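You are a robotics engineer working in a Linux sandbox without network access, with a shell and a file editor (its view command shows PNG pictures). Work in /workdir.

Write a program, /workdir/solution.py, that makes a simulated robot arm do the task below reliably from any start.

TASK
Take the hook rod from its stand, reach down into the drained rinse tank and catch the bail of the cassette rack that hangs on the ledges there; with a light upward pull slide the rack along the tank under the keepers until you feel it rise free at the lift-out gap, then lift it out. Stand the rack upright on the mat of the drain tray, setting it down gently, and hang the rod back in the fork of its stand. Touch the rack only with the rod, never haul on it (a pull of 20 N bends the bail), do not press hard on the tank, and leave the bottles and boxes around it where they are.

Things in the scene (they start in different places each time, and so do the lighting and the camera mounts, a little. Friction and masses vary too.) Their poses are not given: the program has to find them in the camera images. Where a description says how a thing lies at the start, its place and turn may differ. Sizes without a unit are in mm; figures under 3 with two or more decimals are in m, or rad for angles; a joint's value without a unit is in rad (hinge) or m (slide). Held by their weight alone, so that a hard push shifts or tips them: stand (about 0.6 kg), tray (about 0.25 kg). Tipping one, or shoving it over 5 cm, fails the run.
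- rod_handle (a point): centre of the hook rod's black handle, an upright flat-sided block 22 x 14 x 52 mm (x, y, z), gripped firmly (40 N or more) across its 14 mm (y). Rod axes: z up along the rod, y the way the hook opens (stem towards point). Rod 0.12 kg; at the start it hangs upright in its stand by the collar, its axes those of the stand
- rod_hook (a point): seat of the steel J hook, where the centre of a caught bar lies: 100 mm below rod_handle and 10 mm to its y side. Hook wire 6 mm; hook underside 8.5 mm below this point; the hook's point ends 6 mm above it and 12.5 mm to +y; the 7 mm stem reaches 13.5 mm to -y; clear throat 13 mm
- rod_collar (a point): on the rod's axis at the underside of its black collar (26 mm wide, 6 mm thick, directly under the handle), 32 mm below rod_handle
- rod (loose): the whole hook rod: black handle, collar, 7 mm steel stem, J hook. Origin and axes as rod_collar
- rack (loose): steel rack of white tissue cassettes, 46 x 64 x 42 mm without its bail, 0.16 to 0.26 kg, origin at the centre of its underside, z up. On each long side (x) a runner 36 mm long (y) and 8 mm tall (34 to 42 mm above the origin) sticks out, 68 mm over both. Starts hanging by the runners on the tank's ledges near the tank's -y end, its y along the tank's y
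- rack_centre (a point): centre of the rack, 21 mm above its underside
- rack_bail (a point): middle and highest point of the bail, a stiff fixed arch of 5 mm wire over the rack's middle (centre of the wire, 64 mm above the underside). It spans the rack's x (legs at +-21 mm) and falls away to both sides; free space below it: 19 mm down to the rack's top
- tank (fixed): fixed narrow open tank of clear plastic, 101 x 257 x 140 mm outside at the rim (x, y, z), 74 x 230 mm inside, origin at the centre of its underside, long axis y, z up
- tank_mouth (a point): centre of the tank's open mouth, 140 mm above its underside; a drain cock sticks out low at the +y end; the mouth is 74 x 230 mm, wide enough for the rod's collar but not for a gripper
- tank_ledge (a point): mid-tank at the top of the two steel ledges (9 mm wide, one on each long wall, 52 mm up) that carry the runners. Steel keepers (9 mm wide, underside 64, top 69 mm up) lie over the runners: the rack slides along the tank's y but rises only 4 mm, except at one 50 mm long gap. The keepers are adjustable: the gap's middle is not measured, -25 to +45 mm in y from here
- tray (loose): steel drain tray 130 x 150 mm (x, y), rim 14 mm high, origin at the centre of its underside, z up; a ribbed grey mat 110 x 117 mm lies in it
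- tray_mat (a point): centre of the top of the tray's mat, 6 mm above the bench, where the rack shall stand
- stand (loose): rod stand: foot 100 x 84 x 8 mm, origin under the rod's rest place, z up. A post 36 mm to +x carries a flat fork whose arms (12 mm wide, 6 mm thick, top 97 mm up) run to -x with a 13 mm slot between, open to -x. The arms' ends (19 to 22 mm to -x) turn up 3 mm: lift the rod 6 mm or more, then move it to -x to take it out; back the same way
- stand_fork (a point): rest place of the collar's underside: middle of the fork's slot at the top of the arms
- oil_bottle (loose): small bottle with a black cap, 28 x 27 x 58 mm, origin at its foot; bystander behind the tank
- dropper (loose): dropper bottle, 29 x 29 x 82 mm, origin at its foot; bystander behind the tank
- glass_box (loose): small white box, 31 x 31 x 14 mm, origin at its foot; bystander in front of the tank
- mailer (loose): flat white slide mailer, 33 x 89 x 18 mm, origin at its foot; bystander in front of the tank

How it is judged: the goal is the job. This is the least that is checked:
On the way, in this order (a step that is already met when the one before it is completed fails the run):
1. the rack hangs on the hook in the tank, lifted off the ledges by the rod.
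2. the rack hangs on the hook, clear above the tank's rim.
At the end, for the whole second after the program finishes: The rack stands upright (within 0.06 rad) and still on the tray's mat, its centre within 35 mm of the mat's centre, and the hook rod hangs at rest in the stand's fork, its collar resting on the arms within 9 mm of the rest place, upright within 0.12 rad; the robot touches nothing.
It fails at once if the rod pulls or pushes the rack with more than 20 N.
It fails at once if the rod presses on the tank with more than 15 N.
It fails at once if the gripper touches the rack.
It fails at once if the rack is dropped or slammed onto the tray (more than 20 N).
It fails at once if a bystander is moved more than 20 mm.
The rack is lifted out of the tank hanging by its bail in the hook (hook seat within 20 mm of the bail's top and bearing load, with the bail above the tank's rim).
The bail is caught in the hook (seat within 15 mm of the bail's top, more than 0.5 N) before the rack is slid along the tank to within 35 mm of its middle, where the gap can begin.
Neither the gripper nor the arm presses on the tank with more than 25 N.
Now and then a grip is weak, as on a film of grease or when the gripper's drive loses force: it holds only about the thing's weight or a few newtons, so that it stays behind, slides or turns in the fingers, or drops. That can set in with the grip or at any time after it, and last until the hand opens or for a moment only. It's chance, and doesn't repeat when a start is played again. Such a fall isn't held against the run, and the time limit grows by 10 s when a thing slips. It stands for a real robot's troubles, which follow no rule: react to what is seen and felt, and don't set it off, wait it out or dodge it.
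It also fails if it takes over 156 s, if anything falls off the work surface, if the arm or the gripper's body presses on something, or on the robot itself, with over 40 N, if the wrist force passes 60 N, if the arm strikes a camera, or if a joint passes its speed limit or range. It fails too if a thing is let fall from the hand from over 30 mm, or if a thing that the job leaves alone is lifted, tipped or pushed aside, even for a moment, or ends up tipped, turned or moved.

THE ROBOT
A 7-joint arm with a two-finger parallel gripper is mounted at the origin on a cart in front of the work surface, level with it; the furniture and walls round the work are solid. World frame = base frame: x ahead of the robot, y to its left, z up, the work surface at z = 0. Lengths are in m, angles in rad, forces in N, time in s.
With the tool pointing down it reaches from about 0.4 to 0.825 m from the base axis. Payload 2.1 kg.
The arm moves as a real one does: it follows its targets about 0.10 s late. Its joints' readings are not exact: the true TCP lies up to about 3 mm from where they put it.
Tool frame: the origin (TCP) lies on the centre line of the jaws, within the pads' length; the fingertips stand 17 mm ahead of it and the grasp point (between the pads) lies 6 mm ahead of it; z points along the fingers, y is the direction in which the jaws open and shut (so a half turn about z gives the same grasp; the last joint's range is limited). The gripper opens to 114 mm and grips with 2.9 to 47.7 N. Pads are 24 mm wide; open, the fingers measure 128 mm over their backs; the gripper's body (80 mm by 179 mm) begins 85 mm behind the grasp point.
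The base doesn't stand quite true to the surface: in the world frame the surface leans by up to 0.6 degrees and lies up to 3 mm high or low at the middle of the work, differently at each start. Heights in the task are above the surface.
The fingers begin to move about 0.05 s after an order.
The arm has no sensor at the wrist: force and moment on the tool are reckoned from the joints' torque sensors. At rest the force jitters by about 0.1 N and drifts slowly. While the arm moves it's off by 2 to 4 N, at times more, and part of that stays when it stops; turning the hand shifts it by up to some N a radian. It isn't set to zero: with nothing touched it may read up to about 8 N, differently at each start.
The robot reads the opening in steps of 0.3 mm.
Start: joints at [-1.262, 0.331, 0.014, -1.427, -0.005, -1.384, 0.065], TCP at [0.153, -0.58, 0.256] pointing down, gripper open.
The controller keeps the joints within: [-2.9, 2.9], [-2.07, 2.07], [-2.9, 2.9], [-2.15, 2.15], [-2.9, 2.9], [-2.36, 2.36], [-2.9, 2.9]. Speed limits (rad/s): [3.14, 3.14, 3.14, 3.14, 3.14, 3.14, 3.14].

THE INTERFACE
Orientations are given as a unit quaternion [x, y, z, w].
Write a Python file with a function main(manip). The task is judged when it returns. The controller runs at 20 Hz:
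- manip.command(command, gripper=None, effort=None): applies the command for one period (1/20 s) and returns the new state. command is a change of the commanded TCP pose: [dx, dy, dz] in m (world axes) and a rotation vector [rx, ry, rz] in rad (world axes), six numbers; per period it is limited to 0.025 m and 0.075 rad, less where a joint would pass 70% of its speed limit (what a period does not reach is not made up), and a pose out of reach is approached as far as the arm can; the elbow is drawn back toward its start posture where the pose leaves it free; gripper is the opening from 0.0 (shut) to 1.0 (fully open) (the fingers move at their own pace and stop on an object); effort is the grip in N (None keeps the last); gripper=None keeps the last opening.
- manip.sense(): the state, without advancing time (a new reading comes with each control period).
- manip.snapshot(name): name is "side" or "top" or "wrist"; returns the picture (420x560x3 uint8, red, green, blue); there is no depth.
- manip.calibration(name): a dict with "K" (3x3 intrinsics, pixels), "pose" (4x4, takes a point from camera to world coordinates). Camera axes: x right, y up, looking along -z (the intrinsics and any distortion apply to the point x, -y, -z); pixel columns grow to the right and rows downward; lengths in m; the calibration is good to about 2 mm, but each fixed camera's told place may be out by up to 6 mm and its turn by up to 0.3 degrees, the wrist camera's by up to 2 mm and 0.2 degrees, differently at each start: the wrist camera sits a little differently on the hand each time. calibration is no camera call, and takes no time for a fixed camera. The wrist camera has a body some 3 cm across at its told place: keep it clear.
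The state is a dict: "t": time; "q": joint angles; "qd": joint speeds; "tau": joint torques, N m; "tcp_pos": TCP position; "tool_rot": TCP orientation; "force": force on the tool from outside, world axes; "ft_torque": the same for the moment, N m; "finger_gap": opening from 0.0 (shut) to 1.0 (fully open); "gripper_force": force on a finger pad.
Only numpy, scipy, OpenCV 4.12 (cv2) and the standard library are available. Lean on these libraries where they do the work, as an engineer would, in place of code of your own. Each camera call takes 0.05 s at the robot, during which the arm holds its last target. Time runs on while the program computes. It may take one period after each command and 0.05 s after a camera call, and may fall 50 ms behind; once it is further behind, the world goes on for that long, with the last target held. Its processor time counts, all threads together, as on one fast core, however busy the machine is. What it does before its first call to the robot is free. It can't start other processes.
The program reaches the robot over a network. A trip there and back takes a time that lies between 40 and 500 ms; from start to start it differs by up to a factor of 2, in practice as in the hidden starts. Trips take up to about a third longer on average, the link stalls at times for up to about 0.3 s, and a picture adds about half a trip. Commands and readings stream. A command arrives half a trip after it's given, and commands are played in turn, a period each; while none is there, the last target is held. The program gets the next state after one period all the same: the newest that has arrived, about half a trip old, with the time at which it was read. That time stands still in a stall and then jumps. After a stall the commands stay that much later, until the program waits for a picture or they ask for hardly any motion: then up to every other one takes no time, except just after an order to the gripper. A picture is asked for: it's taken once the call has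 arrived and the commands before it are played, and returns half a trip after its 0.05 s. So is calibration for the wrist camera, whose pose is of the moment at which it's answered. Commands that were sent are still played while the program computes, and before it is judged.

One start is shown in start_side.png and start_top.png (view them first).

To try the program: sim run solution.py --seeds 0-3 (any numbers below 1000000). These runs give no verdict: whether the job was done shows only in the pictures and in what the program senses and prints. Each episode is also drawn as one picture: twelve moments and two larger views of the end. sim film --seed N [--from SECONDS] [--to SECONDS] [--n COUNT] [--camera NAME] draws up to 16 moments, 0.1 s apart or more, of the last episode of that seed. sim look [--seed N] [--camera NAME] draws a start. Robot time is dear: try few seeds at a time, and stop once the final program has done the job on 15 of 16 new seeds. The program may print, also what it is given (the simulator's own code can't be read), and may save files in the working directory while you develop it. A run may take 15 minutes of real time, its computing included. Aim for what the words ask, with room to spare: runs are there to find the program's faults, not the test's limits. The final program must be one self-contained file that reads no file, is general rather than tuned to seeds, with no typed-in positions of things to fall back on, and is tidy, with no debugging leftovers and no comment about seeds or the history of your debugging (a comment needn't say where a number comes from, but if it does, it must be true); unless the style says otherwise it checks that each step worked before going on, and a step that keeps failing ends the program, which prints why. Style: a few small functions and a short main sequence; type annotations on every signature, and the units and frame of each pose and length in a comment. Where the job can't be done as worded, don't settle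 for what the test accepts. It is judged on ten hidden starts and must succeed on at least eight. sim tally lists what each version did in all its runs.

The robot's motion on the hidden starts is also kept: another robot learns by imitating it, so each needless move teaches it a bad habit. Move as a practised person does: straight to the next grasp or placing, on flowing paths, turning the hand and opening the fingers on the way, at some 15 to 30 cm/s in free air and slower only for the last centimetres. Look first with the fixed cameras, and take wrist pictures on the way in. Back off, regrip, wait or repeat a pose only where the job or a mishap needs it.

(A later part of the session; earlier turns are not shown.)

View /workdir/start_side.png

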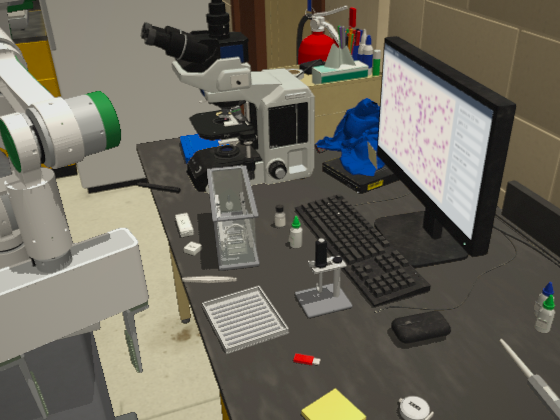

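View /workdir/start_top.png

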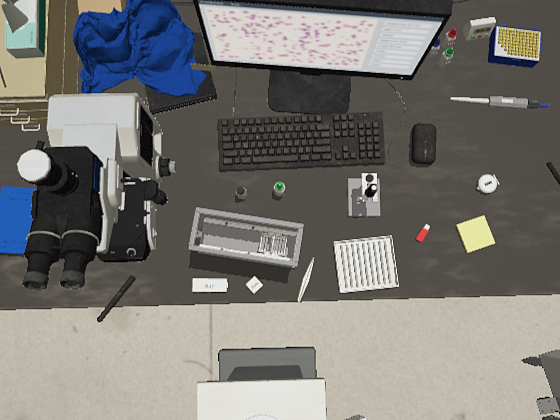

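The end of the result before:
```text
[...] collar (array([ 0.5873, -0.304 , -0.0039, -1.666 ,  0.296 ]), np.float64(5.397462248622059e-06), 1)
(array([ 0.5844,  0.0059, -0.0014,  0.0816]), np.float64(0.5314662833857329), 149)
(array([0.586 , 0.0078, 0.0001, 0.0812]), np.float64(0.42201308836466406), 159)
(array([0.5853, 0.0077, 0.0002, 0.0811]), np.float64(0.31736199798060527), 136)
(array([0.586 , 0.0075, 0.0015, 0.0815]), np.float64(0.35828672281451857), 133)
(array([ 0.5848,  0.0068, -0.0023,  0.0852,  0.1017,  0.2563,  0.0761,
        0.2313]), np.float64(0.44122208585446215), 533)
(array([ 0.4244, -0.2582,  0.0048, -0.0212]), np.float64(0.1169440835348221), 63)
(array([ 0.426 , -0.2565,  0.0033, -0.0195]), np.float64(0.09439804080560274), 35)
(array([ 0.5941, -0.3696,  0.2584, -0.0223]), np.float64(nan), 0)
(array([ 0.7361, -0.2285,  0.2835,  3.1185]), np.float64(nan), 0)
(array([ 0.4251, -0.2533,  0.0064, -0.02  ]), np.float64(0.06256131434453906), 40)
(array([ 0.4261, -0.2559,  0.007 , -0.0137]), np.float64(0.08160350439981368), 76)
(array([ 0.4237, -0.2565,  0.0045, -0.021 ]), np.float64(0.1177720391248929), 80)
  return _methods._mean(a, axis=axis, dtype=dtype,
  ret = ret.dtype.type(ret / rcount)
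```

```bash
cd /workdir; cat > solution.py <<'E'
"""Fetch the cassette rack from the rinse tank with the hook rod and stand it on the tray.

Units are m, rad, N and s. A pose is a 4x4 matrix, in the world frame unless a comment says
otherwise. The hand frame lies at the TCP with z up and the jaws along y, like the held rod.
"""
from dataclasses import dataclass
from itertools import product
from typing import Any

import cv2
import numpy as np
from scipy.ndimage import gaussian_filter1d, map_coordinates
from scipy.optimize import least_squares
from scipy.spatial.transform import Rotation

Array = np.ndarray

PERIOD = 0.05  # s, one command
FAST, NEAR, SLOW = 0.25, 0.10, 0.04  # m/s: free air, close to things, last centimetres
TURN = 0.9  # rad/s
GRIP = 46.0  # N
JAW = 0.114  # m, full opening
OPEN = 0.045  # m, opening round the handle
TRIES = 4

FORK_TOP = 0.097  # m, stand frame z
FORK_LIFT = 0.010  # m, collar above the fork while it passes the arms' ends
FORK_FRONT = -0.055  # m, stand frame x at which the rod is clear of the fork
RIM = 0.140  # m, tank frame z
MOUTH_END = 0.115  # m, tank frame |y|
RACK_HANGS = 0.018  # m, tank frame z of the underside of the rack on the ledges
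RACK_PLAY = 0.004  # m, from the ledges up to the keepers
GAP_LAST = 0.045  # m, tank frame y, farthest place of the gap's middle
MAT_TOP = 0.006  # m, tray frame z
BAIL = 0.064  # m, rack frame z of the bail's top (centre of the wire)
HOOK_RESTS = 0.0505  # m, rack frame z of the seat when the hook rests on the rack
HOOK_PASSES = 0.0022  # m above that: halfway between the rack's top and the bail
HOOK_ASIDE = 0.020  # m, seat to -y of the bail, so that the point clears it


class Failure(Exception):
    """The job cannot go on."""


class Mishap(Exception):
    """A step went wrong, but can be tried again."""


# ---------------------------------------------------------------- poses and outlines

def poses(values: Array) -> Array:
    """Poses from rows of x, y, z (m) and yaw, pitch, roll (rad)."""
    out = np.zeros(values.shape[:-1] + (4, 4))
    out[..., :3, :3] = Rotation.from_euler("ZYX", values[..., 3:]).as_matrix()
    out[..., :3, 3] = values[..., :3]
    out[..., 3, 3] = 1.0
    return out


def coords(pose: Array) -> Array:
    """x, y, z (m) and yaw, pitch, roll (rad) of a pose."""
    return np.r_[pose[:3, 3], Rotation.from_matrix(pose[:3, :3]).as_euler("ZYX")]


def at(x: float = 0.0, y: float = 0.0, z: float = 0.0, yaw: float = 0.0) -> Array:
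    """An upright pose (m, rad)."""
    return poses(np.array([x, y, z, yaw, 0.0, 0.0]))


def seat(frame: Array, y: float, z: float) -> Array:
    """Pose of the upright rod whose hook seat lies at (0, y, z) m in the given frame."""
    return frame @ at(0.0, y - 0.010, z + 0.068)


def rectangle(x: float, y: float, z: float, step: float, x0: float = 0.0, side: int = 1) -> Array:
    """Outline of a level x by y rectangle centred at (x0, 0, z) m, brighter inside if side is 1.

    An outline has a row per sample: its place, and the level direction to the brighter side.
    """
    along_x, along_y = (np.linspace(0.003 - s / 2, s / 2 - 0.003, round(s / step)) for s in (x, y))
    return np.array([[x0 + s * x / 2, t, z, -s * side, 0, 0] for s in (-1, 1) for t in along_y]
                    + [[x0 + t, s * y / 2, z, 0, -s * side, 0] for s in (-1, 1) for t in along_x])


def arc(radius: float, z: float, span: float, x0: float = 0.0, side: int = 1) -> Array:
    """Outline of a level arc round (x0, 0, z) m that reaches span rad to both sides of +x."""
    c, s = (f(np.linspace(-span, span, 20)) for f in (np.cos, np.sin))
    return np.c_[x0 + radius * c, radius * s, np.full(20, z), -side * c, -side * s, np.zeros(20)]


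def bar(y: float, z: float, side: int) -> Array:
    """Outline of an edge across the rack at (y, z) m, brighter towards side * y."""
    return np.array([[x, y, z, 0, side, 0] for x in np.linspace(-0.016, 0.016, 10)])


# Outlines as seen from above, each in its thing's own frame.
TANK = np.vstack([rectangle(0.101, 0.257, RIM, 0.012), rectangle(0.074, 0.230, RIM, 0.012, side=-1)])
TRAY = rectangle(0.130, 0.150, 0.014, 0.010)
STAND = np.vstack([rectangle(0.100, 0.084, 0.008, 0.007), rectangle(0.072, 0.037, FORK_TOP, 0.007, 0.014)])
ROD = np.vstack([arc(0.0056, 0.060, 3.0), arc(0.013, 0.003, 1.2, side=-1)])  # pale cap, black collar
RACK = np.vstack([bar(s * y, z, -s) for s in (-1, 1) for y, z in ((0.032, 0.042), (0.0025, 0.062))])

FLIP = np.diag([1.0, -1.0, -1.0])  # turns the tool frame into the hand frame
GRASP = at(z=-0.032)  # the rod in the hand frame, TCP at the handle's centre


# ---------------------------------------------------------------- vision

@dataclass
class View:
    """A picture as log brightness, with its intrinsics (pixels) and the camera's pose."""
    image: Array
    intrinsics: Array
    camera: Array

    def project(self, points: Array) -> Array:
        """Pixels (column, row) of points (m, world frame)."""
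        rays = (points - self.camera[:3, 3]) @ self.camera[:3, :3] @ FLIP @ self.intrinsics.T
        return rays[..., :2] / rays[..., 2:]

    def draw(self, outline: Array, pose: Array) -> tuple[Array, Array]:
        """Pixels of an outline at one pose or many, and unit normals to its brighter side."""
        turn = np.swapaxes(pose[..., :3, :3], -1, -2)
        points = outline[:, :3] @ turn + pose[..., None, :3, 3]
        pixels = self.project(points)
        along = self.project(points + 1e-4 * np.cross(outline[:, 3:], [0, 0, 1]) @ turn) - pixels
        return pixels, along[..., ::-1] * [1, -1] / np.linalg.norm(along, axis=-1, keepdims=True)

    def sample(self, image: Array, pixels: Array) -> Array:
        """Values of an image at pixels; nothing is seen beyond its border."""
        return map_coordinates(image, [pixels[..., 1], pixels[..., 0]], order=1, mode="nearest")


def brightness(picture: Array) -> Array:
    """Log brightness, in which an edge is as strong in shadow as in light."""
    return np.log(cv2.cvtColor(picture, cv2.COLOR_RGB2GRAY).astype(np.float32) + 10.0)


def edge_field(image: Array) -> tuple[Array, Array]:
    """Gradient down the rows and along the columns, nearly of unit length at any clear edge."""
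    down, across = np.gradient(cv2.GaussianBlur(image, (0, 0), 0.8))
    size = np.hypot(down, across) + 0.04
    return down / size, across / size


def search_bench(view: View, outline: Array, name: str, taken: list[Array]) -> Array:
    """Rough pose of a thing anywhere in the arm's reach, away from the poses already taken."""
    cell, pad = 0.0025, 60  # m, cells
    x, y = np.meshgrid(np.arange(0.35 / cell - pad, 0.80 / cell + pad) * cell,  # m, world frame
                       np.arange(-0.45 / cell - pad, 0.35 / cell + pad) * cell, indexing="ij")
    fields = {z: edge_field(view.sample(view.image, view.project(np.dstack([x, y, np.full_like(x, z)]))))
              for z in set(outline[:, 2])}
    x, y = x[pad:-pad, pad:-pad], y[pad:-pad, pad:-pad]
    free = np.all([x > 0] + [np.hypot(x - p[0, 3], y - p[1, 3]) > 0.09 for p in taken], axis=0)
    found = []
    for yaw in np.radians(np.arange(-42, 43, 3)):
        turn = at(yaw=yaw)[:2, :2].T
        total = np.zeros(x.shape, np.float32)
        for (i, j), z, normal in zip(np.rint(outline[:, :2] @ turn / cell).astype(int) + pad,
                                     outline[:, 2], (outline[:, 3:5] @ turn).astype(np.float32)):
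            for share, field in zip(normal, fields[z]):
                total += share * field[i:i + x.shape[0], j:j + x.shape[1]]
        best = np.argmax(total * free)
        found.append((total.flat[best] / len(outline), x.flat[best], y.flat[best], yaw))
    score, *place, yaw = max(found)
    if score < 0.35:
        raise Failure(f"the {name} is not to be seen from above")
    return at(*place, yaw=yaw)


def search_near(view: View, outline: Array, guess: Array, **ranges: Array) -> tuple[Array, float]:
    """Best pose, and its edge score (at most 1), among shifts (m, rad) in the guess's frame."""
    axes = [ranges.get(name, [0.0]) for name in ("x", "y", "z", "yaw", "pitch", "roll")]
    candidates = guess @ poses(np.array(list(product(*axes))))
    pixels, normals = view.draw(outline, candidates)
    down, across = (view.sample(field, pixels) for field in edge_field(view.image))
    scores = np.mean(across * normals[..., 0] + down * normals[..., 1], axis=1)
    return candidates[scores.argmax()], float(scores.max())


def refine(view: View, outline: Array, guess: Array, **spread: float) -> Array:
    """Fit a pose to the nearest edges; spread (m, rad, in the guess's frame) frees its axes."""
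    scale = np.array([spread.get(name, 0.0) for name in ("x", "y", "z", "yaw", "pitch", "roll")])
    shift = np.zeros(6)
    for reach in (3.0, 2.0, 1.5):  # pixels
        pixels, normals = view.draw(outline, guess @ poses(shift * scale))
        steps = np.arange(-reach - 1, reach + 1.01, 0.1)
        profiles = np.exp(view.sample(view.image, pixels[:, None] + steps[:, None] * normals[:, None]))
        slopes = gaussian_filter1d(profiles, 6, axis=1, order=1)[:, 10:-10]
        peak = slopes.argmax(axis=1)
        clear = (peak > 0) & (peak < slopes.shape[1] - 1) & (slopes.max(axis=1) > 0.3)
        edges = pixels + steps[10 + peak, None] * normals

        def errors(trial: Array) -> Array:
            drawn = view.draw(outline, guess @ poses(trial * scale))[0]
            return np.r_[np.sum((drawn - edges) * normals, axis=1)[clear], 0.5 * trial]

        shift = least_squares(errors, shift, loss="soft_l1", f_scale=0.4, max_nfev=8, ftol=1e-3).x
    return guess @ poses(shift * scale)


def span(half: float, step: float) -> Array:
    """Values from -half to half."""
    return np.arange(-half, half + step / 2, step)


def locate(view: View, outline: Array, guess: Array, name: str) -> Array:
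    """Exact pose of a thing on the bench from a wrist picture and its rough pose."""
    pose, score = search_near(view, outline, guess, x=span(0.020, 0.002), y=span(0.020, 0.002),
                              yaw=span(0.03, 0.03))
    print(f"{name} {score:.2f}")
    if score < 0.25:
        raise Failure(f"the {name} is not where the top camera saw it")
    return refine(view, outline, pose, x=0.005, y=0.005, z=0.003, yaw=0.03)


# ---------------------------------------------------------------- the arm

class Arm:
    """Moves the hand so that the rod's frame, held or about to be, reaches given poses."""

    def __init__(self, manip: Any) -> None:
        self.manip = manip
        asked = manip.sense()["t"]
        wrist = manip.calibration("wrist")
        self.state = manip.sense()
        self.delay = self.state["t"] - asked + 0.2  # s, from a command until its effect is read
        self.intrinsics = wrist["K"]
        self.eye = np.linalg.inv(self.hand()) @ wrist["pose"]  # wrist camera in the hand frame
        self.target = self.hand()  # commanded pose of the hand
        self.held = GRASP  # the rod in the hand frame
        self.holding = False
        self.pulling = False

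    def hand(self) -> Array:
        """Pose of the hand as last read."""
        pose = at(*self.state["tcp_pos"])
        pose[:3, :3] = Rotation.from_quat(self.state["tool_rot"]).as_matrix() @ FLIP
        return pose

    def rod(self) -> Array:
        """Pose of the rod as last read."""
        return self.hand() @ self.held

    def aim(self) -> Array:
        """Commanded pose of the rod."""
        return self.target @ self.held

    def weak(self) -> bool:
        """Whether the fingers have lost their force."""
        return self.state["gripper_force"] < 0.7 * GRIP

    def step(self, rod: Array, opening: float | None = None) -> None:
        """Command the rod's pose, and perhaps the opening (m), for one period."""
        hand = rod @ np.linalg.inv(self.held)
        turn = Rotation.from_matrix(hand[:3, :3] @ self.target[:3, :3].T).as_rotvec()
        self.state = self.manip.command(np.r_[hand[:3, 3] - self.target[:3, 3], turn],
                                        None if opening is None else opening / JAW, GRIP)
        self.target = poses(coords(hand))
        if self.holding and self.state["finger_gap"] * JAW < 0.008:
            raise Failure("the rod fell out of the fingers")
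        if self.pulling and self.weak():
            raise Mishap("the grip went weak")

    def hold(self, seconds: float, opening: float | None = None) -> None:
        """Keep the commanded pose."""
        for _ in range(round(seconds / PERIOD)):
            self.step(self.aim(), opening)

    def move(self, *legs: tuple[Array, float], ease: float = 0.45, opening: float | None = None) -> None:
        """One flowing move through (rod pose, m/s) legs; speeds blend over ease seconds."""
        points = np.array([coords(self.aim())] + [coords(pose) for pose, _ in legs])
        change = np.diff(points, axis=0)
        times = np.r_[0.0, np.cumsum(np.maximum(
            np.linalg.norm(change[:, :3], axis=1) / [speed for _, speed in legs],
            np.linalg.norm(change[:, 3:], axis=1) / TURN) + 1e-6)]
        window = np.hanning(round(ease / PERIOD) + 2)[1:-1]
        clock = np.arange(2 - len(window), np.ceil(times[-1] / PERIOD) + len(window)) * PERIOD
        path = [np.convolve(np.interp(clock, times, axis), window / window.sum(), "valid") for axis in points.T]
        for pose in poses(np.transpose(path)):
            self.step(pose, opening)

    def feel(self, distance: float, force: float) -> bool:
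        """Creep up (+) or down (-) by at most distance (m); true if stopped by force (N).

        The target never leads the arm by more than a few millimetres, whatever the link does.
        """
        way, goal = np.sign(distance), self.aim()[2, 3] + distance
        stride = min(0.002 / self.delay, 0.008) * PERIOD  # m
        readings, patience = [], round((self.delay + 0.3) / PERIOD)
        while patience:
            now, height = self.state["t"], self.rod()[2, 3]
            readings.append((now, way * height, -way * self.state["force"][2]))
            times, places, forces = np.transpose(readings)
            stalled = places[-1] - np.interp(now - 0.15, times, places) < 1.5 * stride
            if stalled and forces[-1] - np.median(forces[:round(self.delay / PERIOD) + 4]) > force:
                return True
            ahead = way * (self.aim()[2, 3] - height)
            advance = np.clip(min(way * (goal - self.aim()[2, 3]), 0.0045 - ahead), 0.0, stride)
            patience -= advance < 1e-5
            self.step(at(z=way * advance) @ self.aim())
        return False

    def look(self) -> View:
        """Take a wrist picture at the end of a move."""
        self.hold(0.15)
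        image = brightness(self.manip.snapshot("wrist"))
        self.state = self.manip.sense()
        return View(image, self.intrinsics, self.hand() @ self.eye)

    def slipped(self, view: View) -> bool:
        """Whether the rod has slid or turned in the fingers; if so, follow its new pose."""
        pivot = at(z=0.030)  # middle of the gripped part, rod frame
        outline = ROD - np.r_[pivot[:3, 3], 0, 0, 0]
        believed = self.rod() @ pivot
        pose, score = search_near(view, outline, believed, x=span(0.002, 0.001), y=span(0.002, 0.001))
        if score < 0.5:
            pose, score = search_near(view, outline, believed, x=span(0.006, 0.002), y=span(0.001, 0.001),
                                      z=np.arange(-0.036, 0.013, 0.002), pitch=span(0.48, 0.04))
        if score < 0.35:
            raise Failure("the rod is not to be seen between the fingers")
        pose = refine(view, outline, pose, x=0.002, y=0.002, z=0.005, pitch=0.05)
        x, y, z, _, pitch, _ = coords(np.linalg.inv(believed) @ pose)
        print(f"rod {score:.2f} x {x*1e3:.1f} y {y*1e3:.1f} z {z*1e3:.1f} pitch {pitch:.3f}")
        if abs(x) < 0.004 and abs(z) < 0.004 and abs(pitch) < 0.05:
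            return False
        self.held = self.held @ pivot @ poses(np.array([x, 0, z, 0, pitch, 0])) @ np.linalg.inv(pivot)
        return True


# ---------------------------------------------------------------- the job

def grip_rod(arm: Arm, rest: Array) -> None:
    """Grip the rod that hangs at the rest pose and raise it just off the fork."""
    for _ in range(TRIES):
        arm.held = GRASP
        arm.move((at(z=min(0.02, max(arm.aim()[2, 3] - rest[2, 3], 0.0))) @ rest, 0.15), (rest, 0.06), ease=0.3)
        arm.hold(0.3 + arm.delay, opening=0.0)
        arm.target = arm.hand()
        if abs(arm.state["finger_gap"] * JAW - 0.014) < 0.002 and not arm.weak():
            arm.move((rest @ at(z=FORK_LIFT), SLOW), ease=0.2)
            if not arm.slipped(arm.look()) and not arm.weak():
                arm.holding = True
                return
            arm.move((rest, SLOW), ease=0.2)
        print("the grip on the rod is poor: gripping again")
        arm.hold(0.4, opening=OPEN)
    raise Failure("the rod cannot be gripped firmly")


def hang_rod(arm: Arm, rest: Array) -> None:
    """Carry the rod to the stand, slide it into the fork and let go."""
    front = rest @ at(FORK_FRONT, 0.0, FORK_LIFT)
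    over = front @ at(z=0.11)
    arm.move((at(z=max(over[2, 3] - arm.aim()[2, 3], 0.0)) @ arm.aim(), FAST),
             (at(z=max(arm.aim()[2, 3] - over[2, 3], 0.0)) @ over, FAST), (front @ at(z=0.035), FAST))
    arm.slipped(arm.look())
    arm.move((rest @ at(-0.035, 0.0, FORK_LIFT), 0.15), (rest @ at(z=FORK_LIFT - 0.002), NEAR), (rest, SLOW), ease=0.3)
    arm.holding = False
    arm.hold(0.4, opening=OPEN)


def rest_hook(arm: Arm, rack: Array, doubt: float) -> Array:
    """Feel down for the top of a rack whose height is good to doubt (m); its true pose."""
    if not arm.feel(seat(rack, 0.0, HOOK_RESTS - doubt)[2, 3] - arm.aim()[2, 3], 3.0):
        raise Mishap("the hook did not meet the top of the rack")
    return at(z=arm.rod()[2, 3] - seat(rack, 0.0, HOOK_RESTS)[2, 3]) @ rack


def catch_bail(arm: Arm, tank: Array, rack: Array) -> Array:
    """Reach down beside the bail, pass the hook under it and lift the rack to the keepers."""
    arm.move((seat(rack, -HOOK_ASIDE, BAIL + 0.045), 0.2), (seat(rack, -HOOK_ASIDE, BAIL + 0.005), 0.15),
             (seat(rack, -HOOK_ASIDE, HOOK_RESTS + 0.004), SLOW), ease=0.3)
    rack = rest_hook(arm, rack, 0.008)
    under = HOOK_RESTS + HOOK_PASSES
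    arm.move((seat(rack, -HOOK_ASIDE, under), SLOW), (seat(rack, 0.001, under), SLOW),
             (seat(rack, 0.001, BAIL + RACK_PLAY - 0.002), SLOW), ease=0.25)
    if not arm.feel(0.008, 5.0):
        raise Mishap("the hook did not catch the bail")
    return rack


def slide_to_gap(arm: Arm, tank: Array) -> None:
    """Slide the rack along under the keepers with a light pull until it rises into the gap."""
    to_tank = np.linalg.inv(tank)
    pull = 0.002  # m by which the target lies above the keepers
    _, y, keepers = (to_tank @ arm.rod())[:3, 3]
    speed = 0.0
    while (to_tank @ arm.rod())[2, 3] < keepers + 0.6 * pull:
        if y > GAP_LAST:
            raise Mishap("the rack did not rise anywhere along the tank")
        speed = min(speed + 0.004, 0.02)
        y += speed * PERIOD
        keepers += 0.02 * ((to_tank @ arm.rod())[2, 3] - keepers)
        arm.step(tank @ at(0.0, y, keepers + pull))
    rose = (to_tank @ arm.rod())[1, 3]
    print("rose", rose, y)
    arm.move((tank @ at(0.0, rose + 0.018, keepers + pull), 0.02), ease=0.2)
    if arm.feel(0.005, 4.0):
        raise Mishap("the rack is still under the keepers")


def main(manip: Any) -> None:
    top = manip.calibration("top")
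    view = View(brightness(manip.snapshot("top")), top["K"], top["pose"])
    arm = Arm(manip)
    tank = search_bench(view, TANK, "tank", [])
    tray = search_bench(view, TRAY, "tray", [tank])
    stand = search_bench(view, STAND, "stand", [tank, tray])
    arm.move((stand @ at(z=0.215), FAST), (stand @ at(z=0.175), FAST), opening=OPEN)
    view = arm.look()
    arm.target = arm.hand()
    stand = locate(view, np.vstack([STAND, ROD + [0, 0, FORK_TOP, 0, 0, 0]]), stand, "stand")
    print(coords(stand))
    rest = stand @ at(z=FORK_TOP)
    grip_rod(arm, rest)
    front = rest @ at(FORK_FRONT, 0.0, 0.025)
    arm.move((front, NEAR), (front @ at(z=0.11), FAST), (seat(tank, -0.08, RIM + 0.04), FAST))
    view = arm.look()
    if arm.slipped(view) or arm.weak():
        hang_rod(arm, rest)
        return
    tank = locate(view, TANK, tank, "tank")
    rack, score = search_near(view, RACK, tank @ at(z=RACK_HANGS), y=span(0.083, 0.0005))
    print(coords(tank), coords(np.linalg.inv(tank) @ rack), score)
    rack = catch_bail(arm, tank, rack)
    slide_to_gap(arm, tank)
    arm.slipped(arm.look())
    carry = RIM + BAIL + 0.025
    out = at(z=seat(tank, 0.0, carry)[2, 3] - arm.aim()[2, 3]) @ arm.aim()
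    place = at(*tray[:2, 3], stand[2, 3] + MAT_TOP, coords(tank)[3])
    arm.move((arm.aim() @ at(z=0.015), 0.06), (out, 0.18), (seat(place, 0.0, carry), 0.22), (seat(place, 0.0, BAIL + 0.05), 0.2))
    view = arm.look()
    arm.slipped(view)
    tray = locate(view, TRAY, tray, "tray")
    print(coords(tray))
    place[:2, 3] = tray[:2, 3]
    arm.move((seat(place, 0.0, BAIL + 0.015), NEAR), (seat(place, 0.0, HOOK_RESTS + 0.005), 0.025), ease=0.3)
    place = rest_hook(arm, place, 0.008)
    print(coords(place), coords(rack))
    under = HOOK_RESTS + HOOK_PASSES
    arm.move((seat(place, 0.0, under), SLOW), (seat(place, -HOOK_ASIDE - 0.003, under), SLOW), (seat(place, -HOOK_ASIDE - 0.003, BAIL + 0.04), NEAR), ease=0.25)
    view = arm.look()
    arm.slipped(view)
    hang_rod(arm, rest)
    arm.held = GRASP
    arm.move((rest @ at(z=0.08), 0.15))
    arm.look()
E
cat > rec.py <<'E'

_main=main
def main(manip):
    import pickle,time,traceback,sys
    L={'cmd':[],'pics':[],'cal':{}}
    def where():
        return [f.name for f in traceback.extract_stack() if f.name not in('where','command','step','main','<module>','snapshot')][-3:]
    class M:
        def command(s,c,gripper=None,effort=None):
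            r=manip.command(c,gripper,effort);L['cmd'].append((np.array(c),gripper,r,where()));return r
        def sense(s): return manip.sense()
        def snapshot(s,n):
            im=manip.snapshot(n);L['pics'].append((n,im,manip.sense(),where()));return im
        def calibration(s,n):
            c=manip.calibration(n);L['cal'][n]=(c,manip.sense());return c
    np.set_printoptions(precision=4,suppress=True)
    try: _main(M())
    finally:
        tag='%d_%d'%tuple(abs(L['cal']['top'][0]['pose'][:2,3]*1e5))
        f=f'/workdir/d/s{time.time():.2f}_{tag}.pkl';print(f);pickle.dump(L,open(f,'wb'))
E
cat > t1.py <<'E'
from solution import *
import pickle,glob,time
np.set_printoptions(precision=4,suppress=True)
pics,log,(tank,tray,stand)=pickle.load(open(sorted(glob.glob('d/r*.pkl'))[-1],'rb'))
V=[View(brightness(p[1]),p[2]['K'],p[2]['pose']) for p in pics]
t=time.time();tank=search_bench(V[0],TANK,'t',[]);tray=search_bench(V[0],TRAY,'t',[tank]);stand=search_bench(V[0],STAND,'t',[tank,tray]);print(time.time()-t)
for i in (1,2):
  t=time.time();s=locate(V[i],np.vstack([STAND, ROD + [0, 0, FORK_TOP, 0, 0, 0]]),stand,'stand');print(coords(s),time.time()-t)
  print(coords(locate(V[i],STAND,stand,'stand')))
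  print(coords(refine(V[i],ROD,s@at(z=FORK_TOP),x=.003,y=.003,z=.005,pitch=.05)))
for i in (6,7,8):
  tk=locate(V[i],TANK,tank,'tank');r,sc=search_near(V[i], RACK, tk @ at(z=RACK_HANGS), y=span(0.083, 0.0005));print(coords(tk),coords(np.linalg.inv(tk)@r),sc)
for i in range(3,10):
  a=Arm.__new__(Arm);a.state=pics[i][3];a.held=at(z=-.034);t=time.time();a.slipped(V[i]);print(time.time()-t)
E
OMP_NUM_THREADS=1 python3 t1.py
```

```text
0.3207433223724365
stand 0.61
[ 0.5861 -0.3046 -0.0052 -0.1376  0.      0.    ] 0.058553218841552734
stand 0.55
[ 0.5925 -0.3057 -0.0048 -0.1379  0.      0.    ]
[ 0.5867 -0.3044  0.0934 -0.1376 -0.0006 -0.    ]
stand 0.56
[ 0.5888 -0.3019 -0.002  -0.1332  0.      0.    ] 0.04985332489013672
stand 0.58
[ 0.5949 -0.303  -0.0028 -0.1311  0.      0.    ]
[ 0.5908 -0.3018  0.1004 -0.1332  0.0188  0.    ]
tank 0.52
[ 0.5842  0.0059 -0.0014  0.0826  0.      0.    ] [ 0.    -0.063  0.018  0.     0.     0.   ] 0.3894630008782313
tank 0.58
[0.5861 0.008  0.     0.083  0.     0.    ] [ 0.    -0.062  0.018  0.     0.     0.   ] 0.5552392098222896
tank 0.52
[0.5854 0.0076 0.0001 0.0832 0.     0.    ] [ 0.    -0.062  0.018  0.     0.     0.   ] 0.5337748419139323
rod 0.82 x 3.9 y 2.5 z 6.7 pitch 0.018
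0.013699769973754883
rod 0.81 x 2.7 y 2.4 z -7.0 pitch 0.011
0.1723322868347168
rod 0.80 x 5.7 y 0.7 z -32.9 pitch -0.341
0.14318633079528809
rod 0.77 x 13.7 y 2.4 z -8.4 pitch -0.217
0.14771127700805664
rod 0.74 x 15.0 y 2.5 z -5.1 pitch -0.187
0.14091086387634277
rod 0.72 x 9.1 y 1.5 z -22.5 pitch -0.262
0.14576339721679688
rod 0.72 x 15.0 y 2.6 z -5.0 pitch -0.185
0.14743733406066895
```

```bash
cd /workdir; cat > t2.py <<'E'
from solution import *
import pickle,glob,time
np.set_printoptions(precision=4,suppress=True)
pics,log,(tank,tray,stand)=pickle.load(open(sorted(glob.glob('d/r*.pkl'))[-1],'rb'))
V=[View(brightness(p[1]),p[2]['K'],p[2]['pose']) for p in pics]
S=at(.5868,-.304,-.004,-.136)
def ortho(i,z,hx=.07,hy=.05,res=.0002):
    X,Y=np.meshgrid(np.arange(hx,-hx,-res),np.arange(hy,-hy,-res),indexing='ij')
    P=np.dstack([X,Y,X*0+z])@S[:3,:3].T+S[:3,3]
    im=cv2.remap(pics[i][1],V[i].project(P).astype(np.float32),None,cv2.INTER_CUBIC)
    for i in range(0,im.shape[0],50): im[i,::5]=(255,0,0)
    for i in range(0,im.shape[1],50): im[::5,i]=(255,0,0)
    return im
cv2.imwrite('pics/m.png',np.vstack([np.hstack([ortho(i,z) for z in (.008,.097,.157)]) for i in (1,2)])[...,::-1])
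for i in (1,2,3): print(pics[i][2]['pose'],pics[i][3]['q'])
E
python3 t2.py
```

View /workdir/pics/m.png

```text
[[-0.1058  0.9551  0.2767  0.6681]
 [-0.9944 -0.1029 -0.0251 -0.2929]
 [ 0.0045 -0.2778  0.9606  0.3773]
 [ 0.      0.      0.      1.    ]] [-0.5398  0.4368  0.1819 -1.3671 -0.0821 -1.3385 -0.251 ]
[[-0.1368  0.9502  0.2799  0.6719]
 [-0.9906 -0.1312 -0.0389 -0.3036]
 [-0.0002 -0.2826  0.9592  0.2892]
 [ 0.      0.      0.      1.    ]] [-0.4928  0.5202  0.1001 -1.4451 -0.0539 -1.1788 -0.2488]
[[-0.1368  0.9502  0.2799  0.6719]
 [-0.9906 -0.1312 -0.0389 -0.3036]
 [-0.0003 -0.2826  0.9592  0.2893]
 [ 0.      0.      0.      1.    ]] [-0.4749  0.5238  0.0742 -1.4402 -0.0402 -1.179  -0.2588]
```

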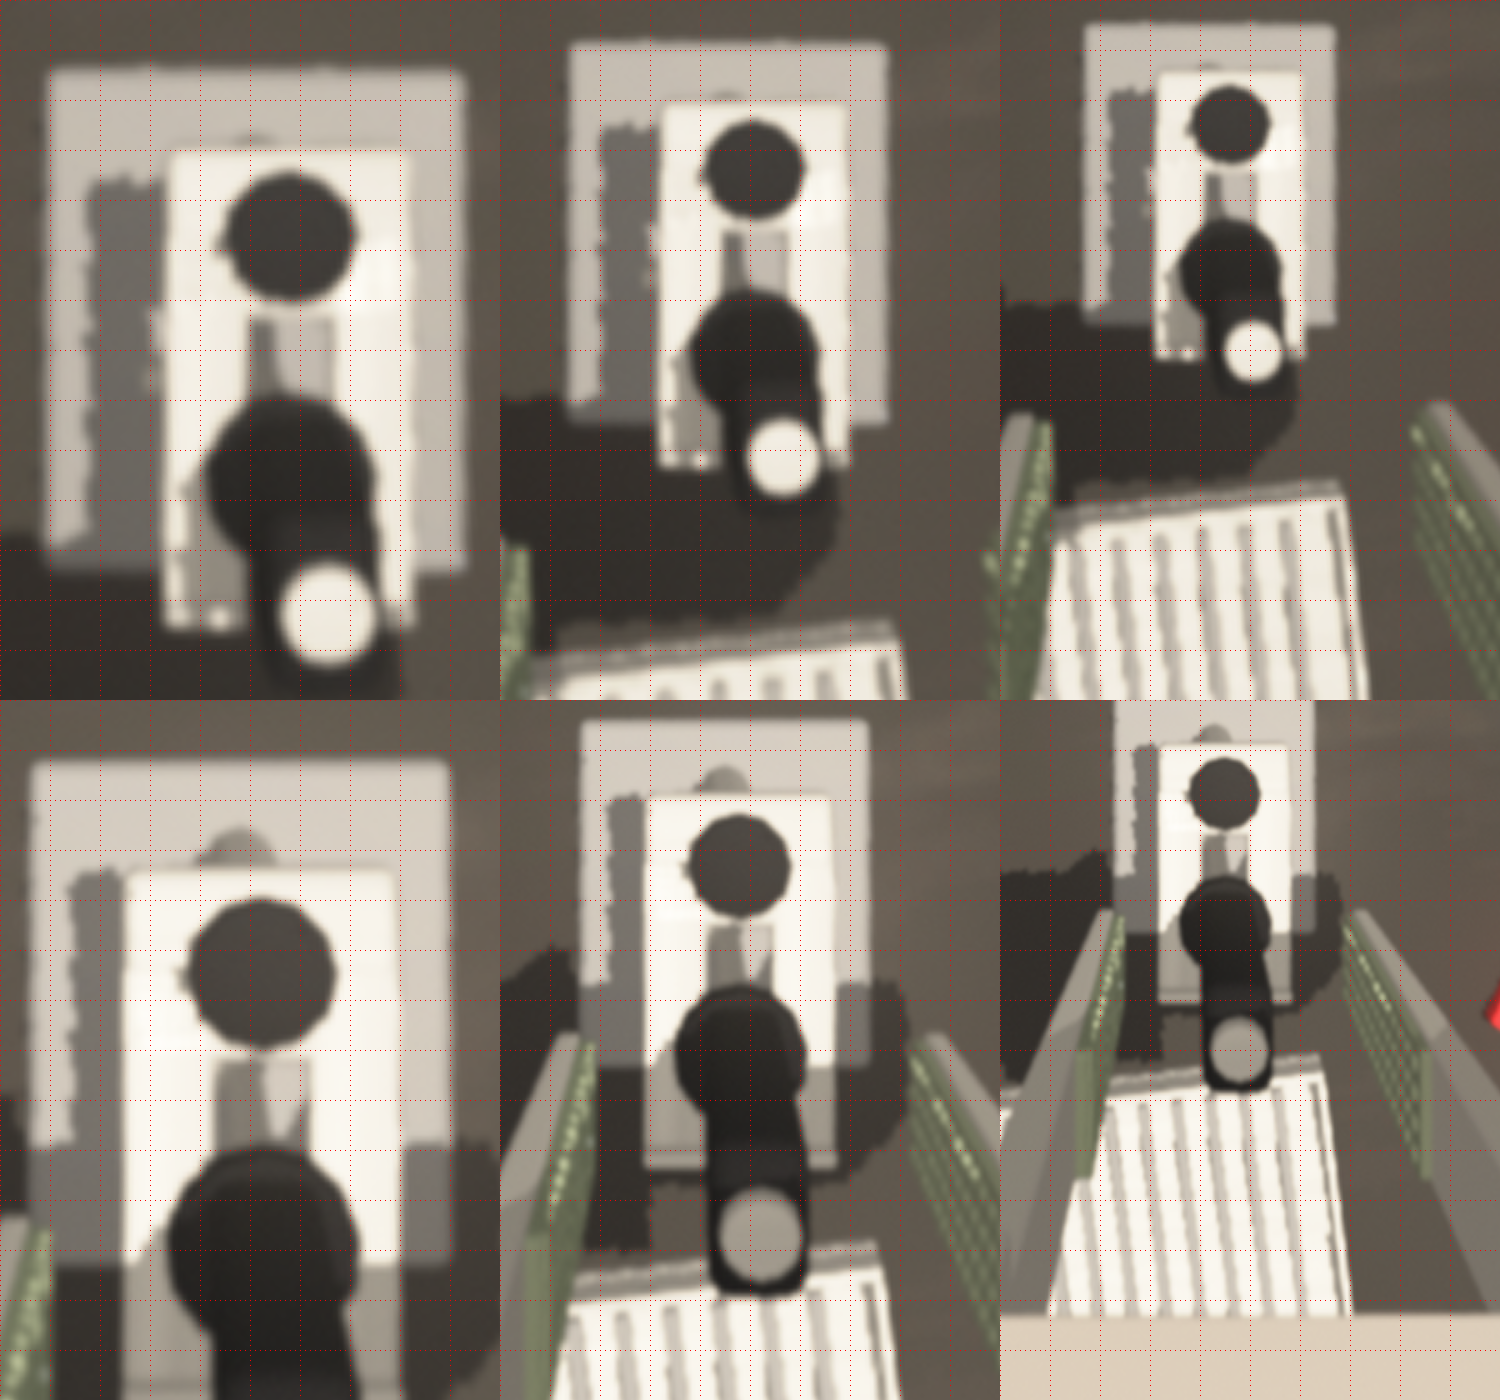

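```bash
cd /workdir; python3 - <<'E'
s=open('solution.py').read()
s=s.replace("rectangle(0.100, 0.084, 0.008, 0.007), rectangle(0.072, 0.037, FORK_TOP, 0.007, 0.014)])","rectangle(0.100, 0.084, 0.008, 0.007, 0.006),\n                   rectangle(0.072, 0.037, FORK_TOP, 0.007, 0.014)])")
s=s.replace("arc(0.0056, 0.060, 3.0), arc(0.013, 0.003, 1.2, side=-1)","arc(0.0059, 0.060, 3.0), arc(0.0128, 0.002, 1.6, side=-1)")
a=s.index("    def slipped(");b=s.index("# ---------------------------------------------------------------- the job")
s=s[:a]+'''    def sight_rod(self, view: View) -> None:
        """Correct the camera's place on the hand, so that it sees the rod just gripped where it is."""
        seen, score = search_near(view, ROD, self.rod(), x=span(0.008, 0.001), y=span(0.004, 0.001))
        if score < 0.35:
            raise Failure("the rod is not to be seen between the fingers")
        seen = refine(view, ROD, seen, x=0.003, y=0.003)
        print(f"sight {score:.2f}", (self.held @ np.linalg.inv(seen) @ self.hand())[:3, 3] * 1e3)
        self.eye = self.held @ np.linalg.inv(seen) @ view.camera

    def slipped(self, view: View) -> bool:
        """Whether the rod has slid or turned in the fingers; if so, follow its new pose."""
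        pivot = at(z=0.030)  # middle of the gripped part, rod frame
        outline = ROD - np.r_[pivot[:3, 3], 0, 0, 0]
        believed = self.rod() @ pivot
        pose, score = search_near(view, outline, believed, z=span(0.002, 0.001))
        if score < 0.6:
            pose, score = search_near(view, outline, believed, x=span(0.010, 0.002),
                                      z=np.arange(-0.036, 0.013, 0.002), pitch=span(0.48, 0.04))
        if score < 0.35:
            raise Failure("the rod is not to be seen between the fingers")
        pose = refine(view, outline, pose, x=0.001, z=0.005, pitch=0.05)
        change = np.linalg.inv(believed) @ pose
        x, _, z, _, pitch, _ = coords(change)
        print(f"rod {score:.2f} x {x*1e3:.1f} z {z*1e3:.1f} pitch {pitch:.3f}")
        if abs(x) < 0.003 and abs(z) < 0.003 and abs(pitch) < 0.04:
            return False
        self.held = self.held @ pivot @ change @ np.linalg.inv(pivot)
        return True


'''+s[b:]
s=s.replace('''        arm.hold(0.3 + arm.delay, opening=0.0)
        arm.target = arm.hand()
        if abs(arm.state["finger_gap"] * JAW - 0.014) < 0.002 and not arm.weak():
''','''        arm.hold(0.3, opening=0.0)
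        view = arm.look()
        arm.target = arm.hand()
        if abs(arm.state["finger_gap"] * JAW - 0.014) < 0.002 and not arm.weak():
            arm.sight_rod(view)
''')
open('solution.py','w').write(s)
t=open('t1.py').read()
t=t[:t.index("for i in range(3,10)")]+'''
a=Arm.__new__(Arm);a.state=pics[3][3];a.held=at(z=-.034);a.sight_rod(V[3])
for i in range(3,10):
  a.state=pics[i][3];a.held=at(z=-.034);V[i].camera=a.hand()@a.eye;t=time.time();a.slipped(V[i])
'''
open('t1.py','w').write(t)
E
OMP_NUM_THREADS=1 python3 t1.py
```

```text
0.3209354877471924
stand 0.71
[ 0.5864 -0.3046 -0.0043 -0.139   0.      0.    ] 0.05668950080871582
stand 0.64
[ 0.5864 -0.3047 -0.004  -0.1374  0.      0.    ]
[ 0.586  -0.3047  0.0901 -0.139  -0.0099  0.    ]
stand 0.63
[ 0.589  -0.3019 -0.0015 -0.1332  0.      0.    ] 0.05291008949279785
stand 0.62
[ 0.5888 -0.3021 -0.0027 -0.1311  0.      0.    ]
[ 0.5894 -0.3019  0.0963 -0.1332 -0.0004  0.    ]
tank 0.52
[ 0.5842  0.0059 -0.0014  0.0826  0.      0.    ] [ 0.    -0.063  0.018  0.     0.     0.   ] 0.3894630008782313
tank 0.58
[0.5861 0.008  0.     0.083  0.     0.    ] [ 0.    -0.062  0.018  0.     0.     0.   ] 0.5552392098222896
tank 0.52
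[0.5854 0.0076 0.0001 0.0832 0.     0.    ] [ 0.    -0.062  0.018  0.     0.     0.   ] 0.5337748419139323
sight 0.75 [-0.6508 -2.0284  0.    ]
rod 0.76 x 0.5 z 0.9 pitch -0.009
rod 0.82 x -0.0 z -11.5 pitch -0.007
rod 0.76 x 11.8 z -11.8 pitch -0.247
rod 0.80 x 12.2 z -10.3 pitch -0.223
rod 0.80 x 12.0 z -11.0 pitch -0.218
rod 0.79 x 11.8 z -11.5 pitch -0.218
rod 0.79 x 11.7 z -11.7 pitch -0.220
```

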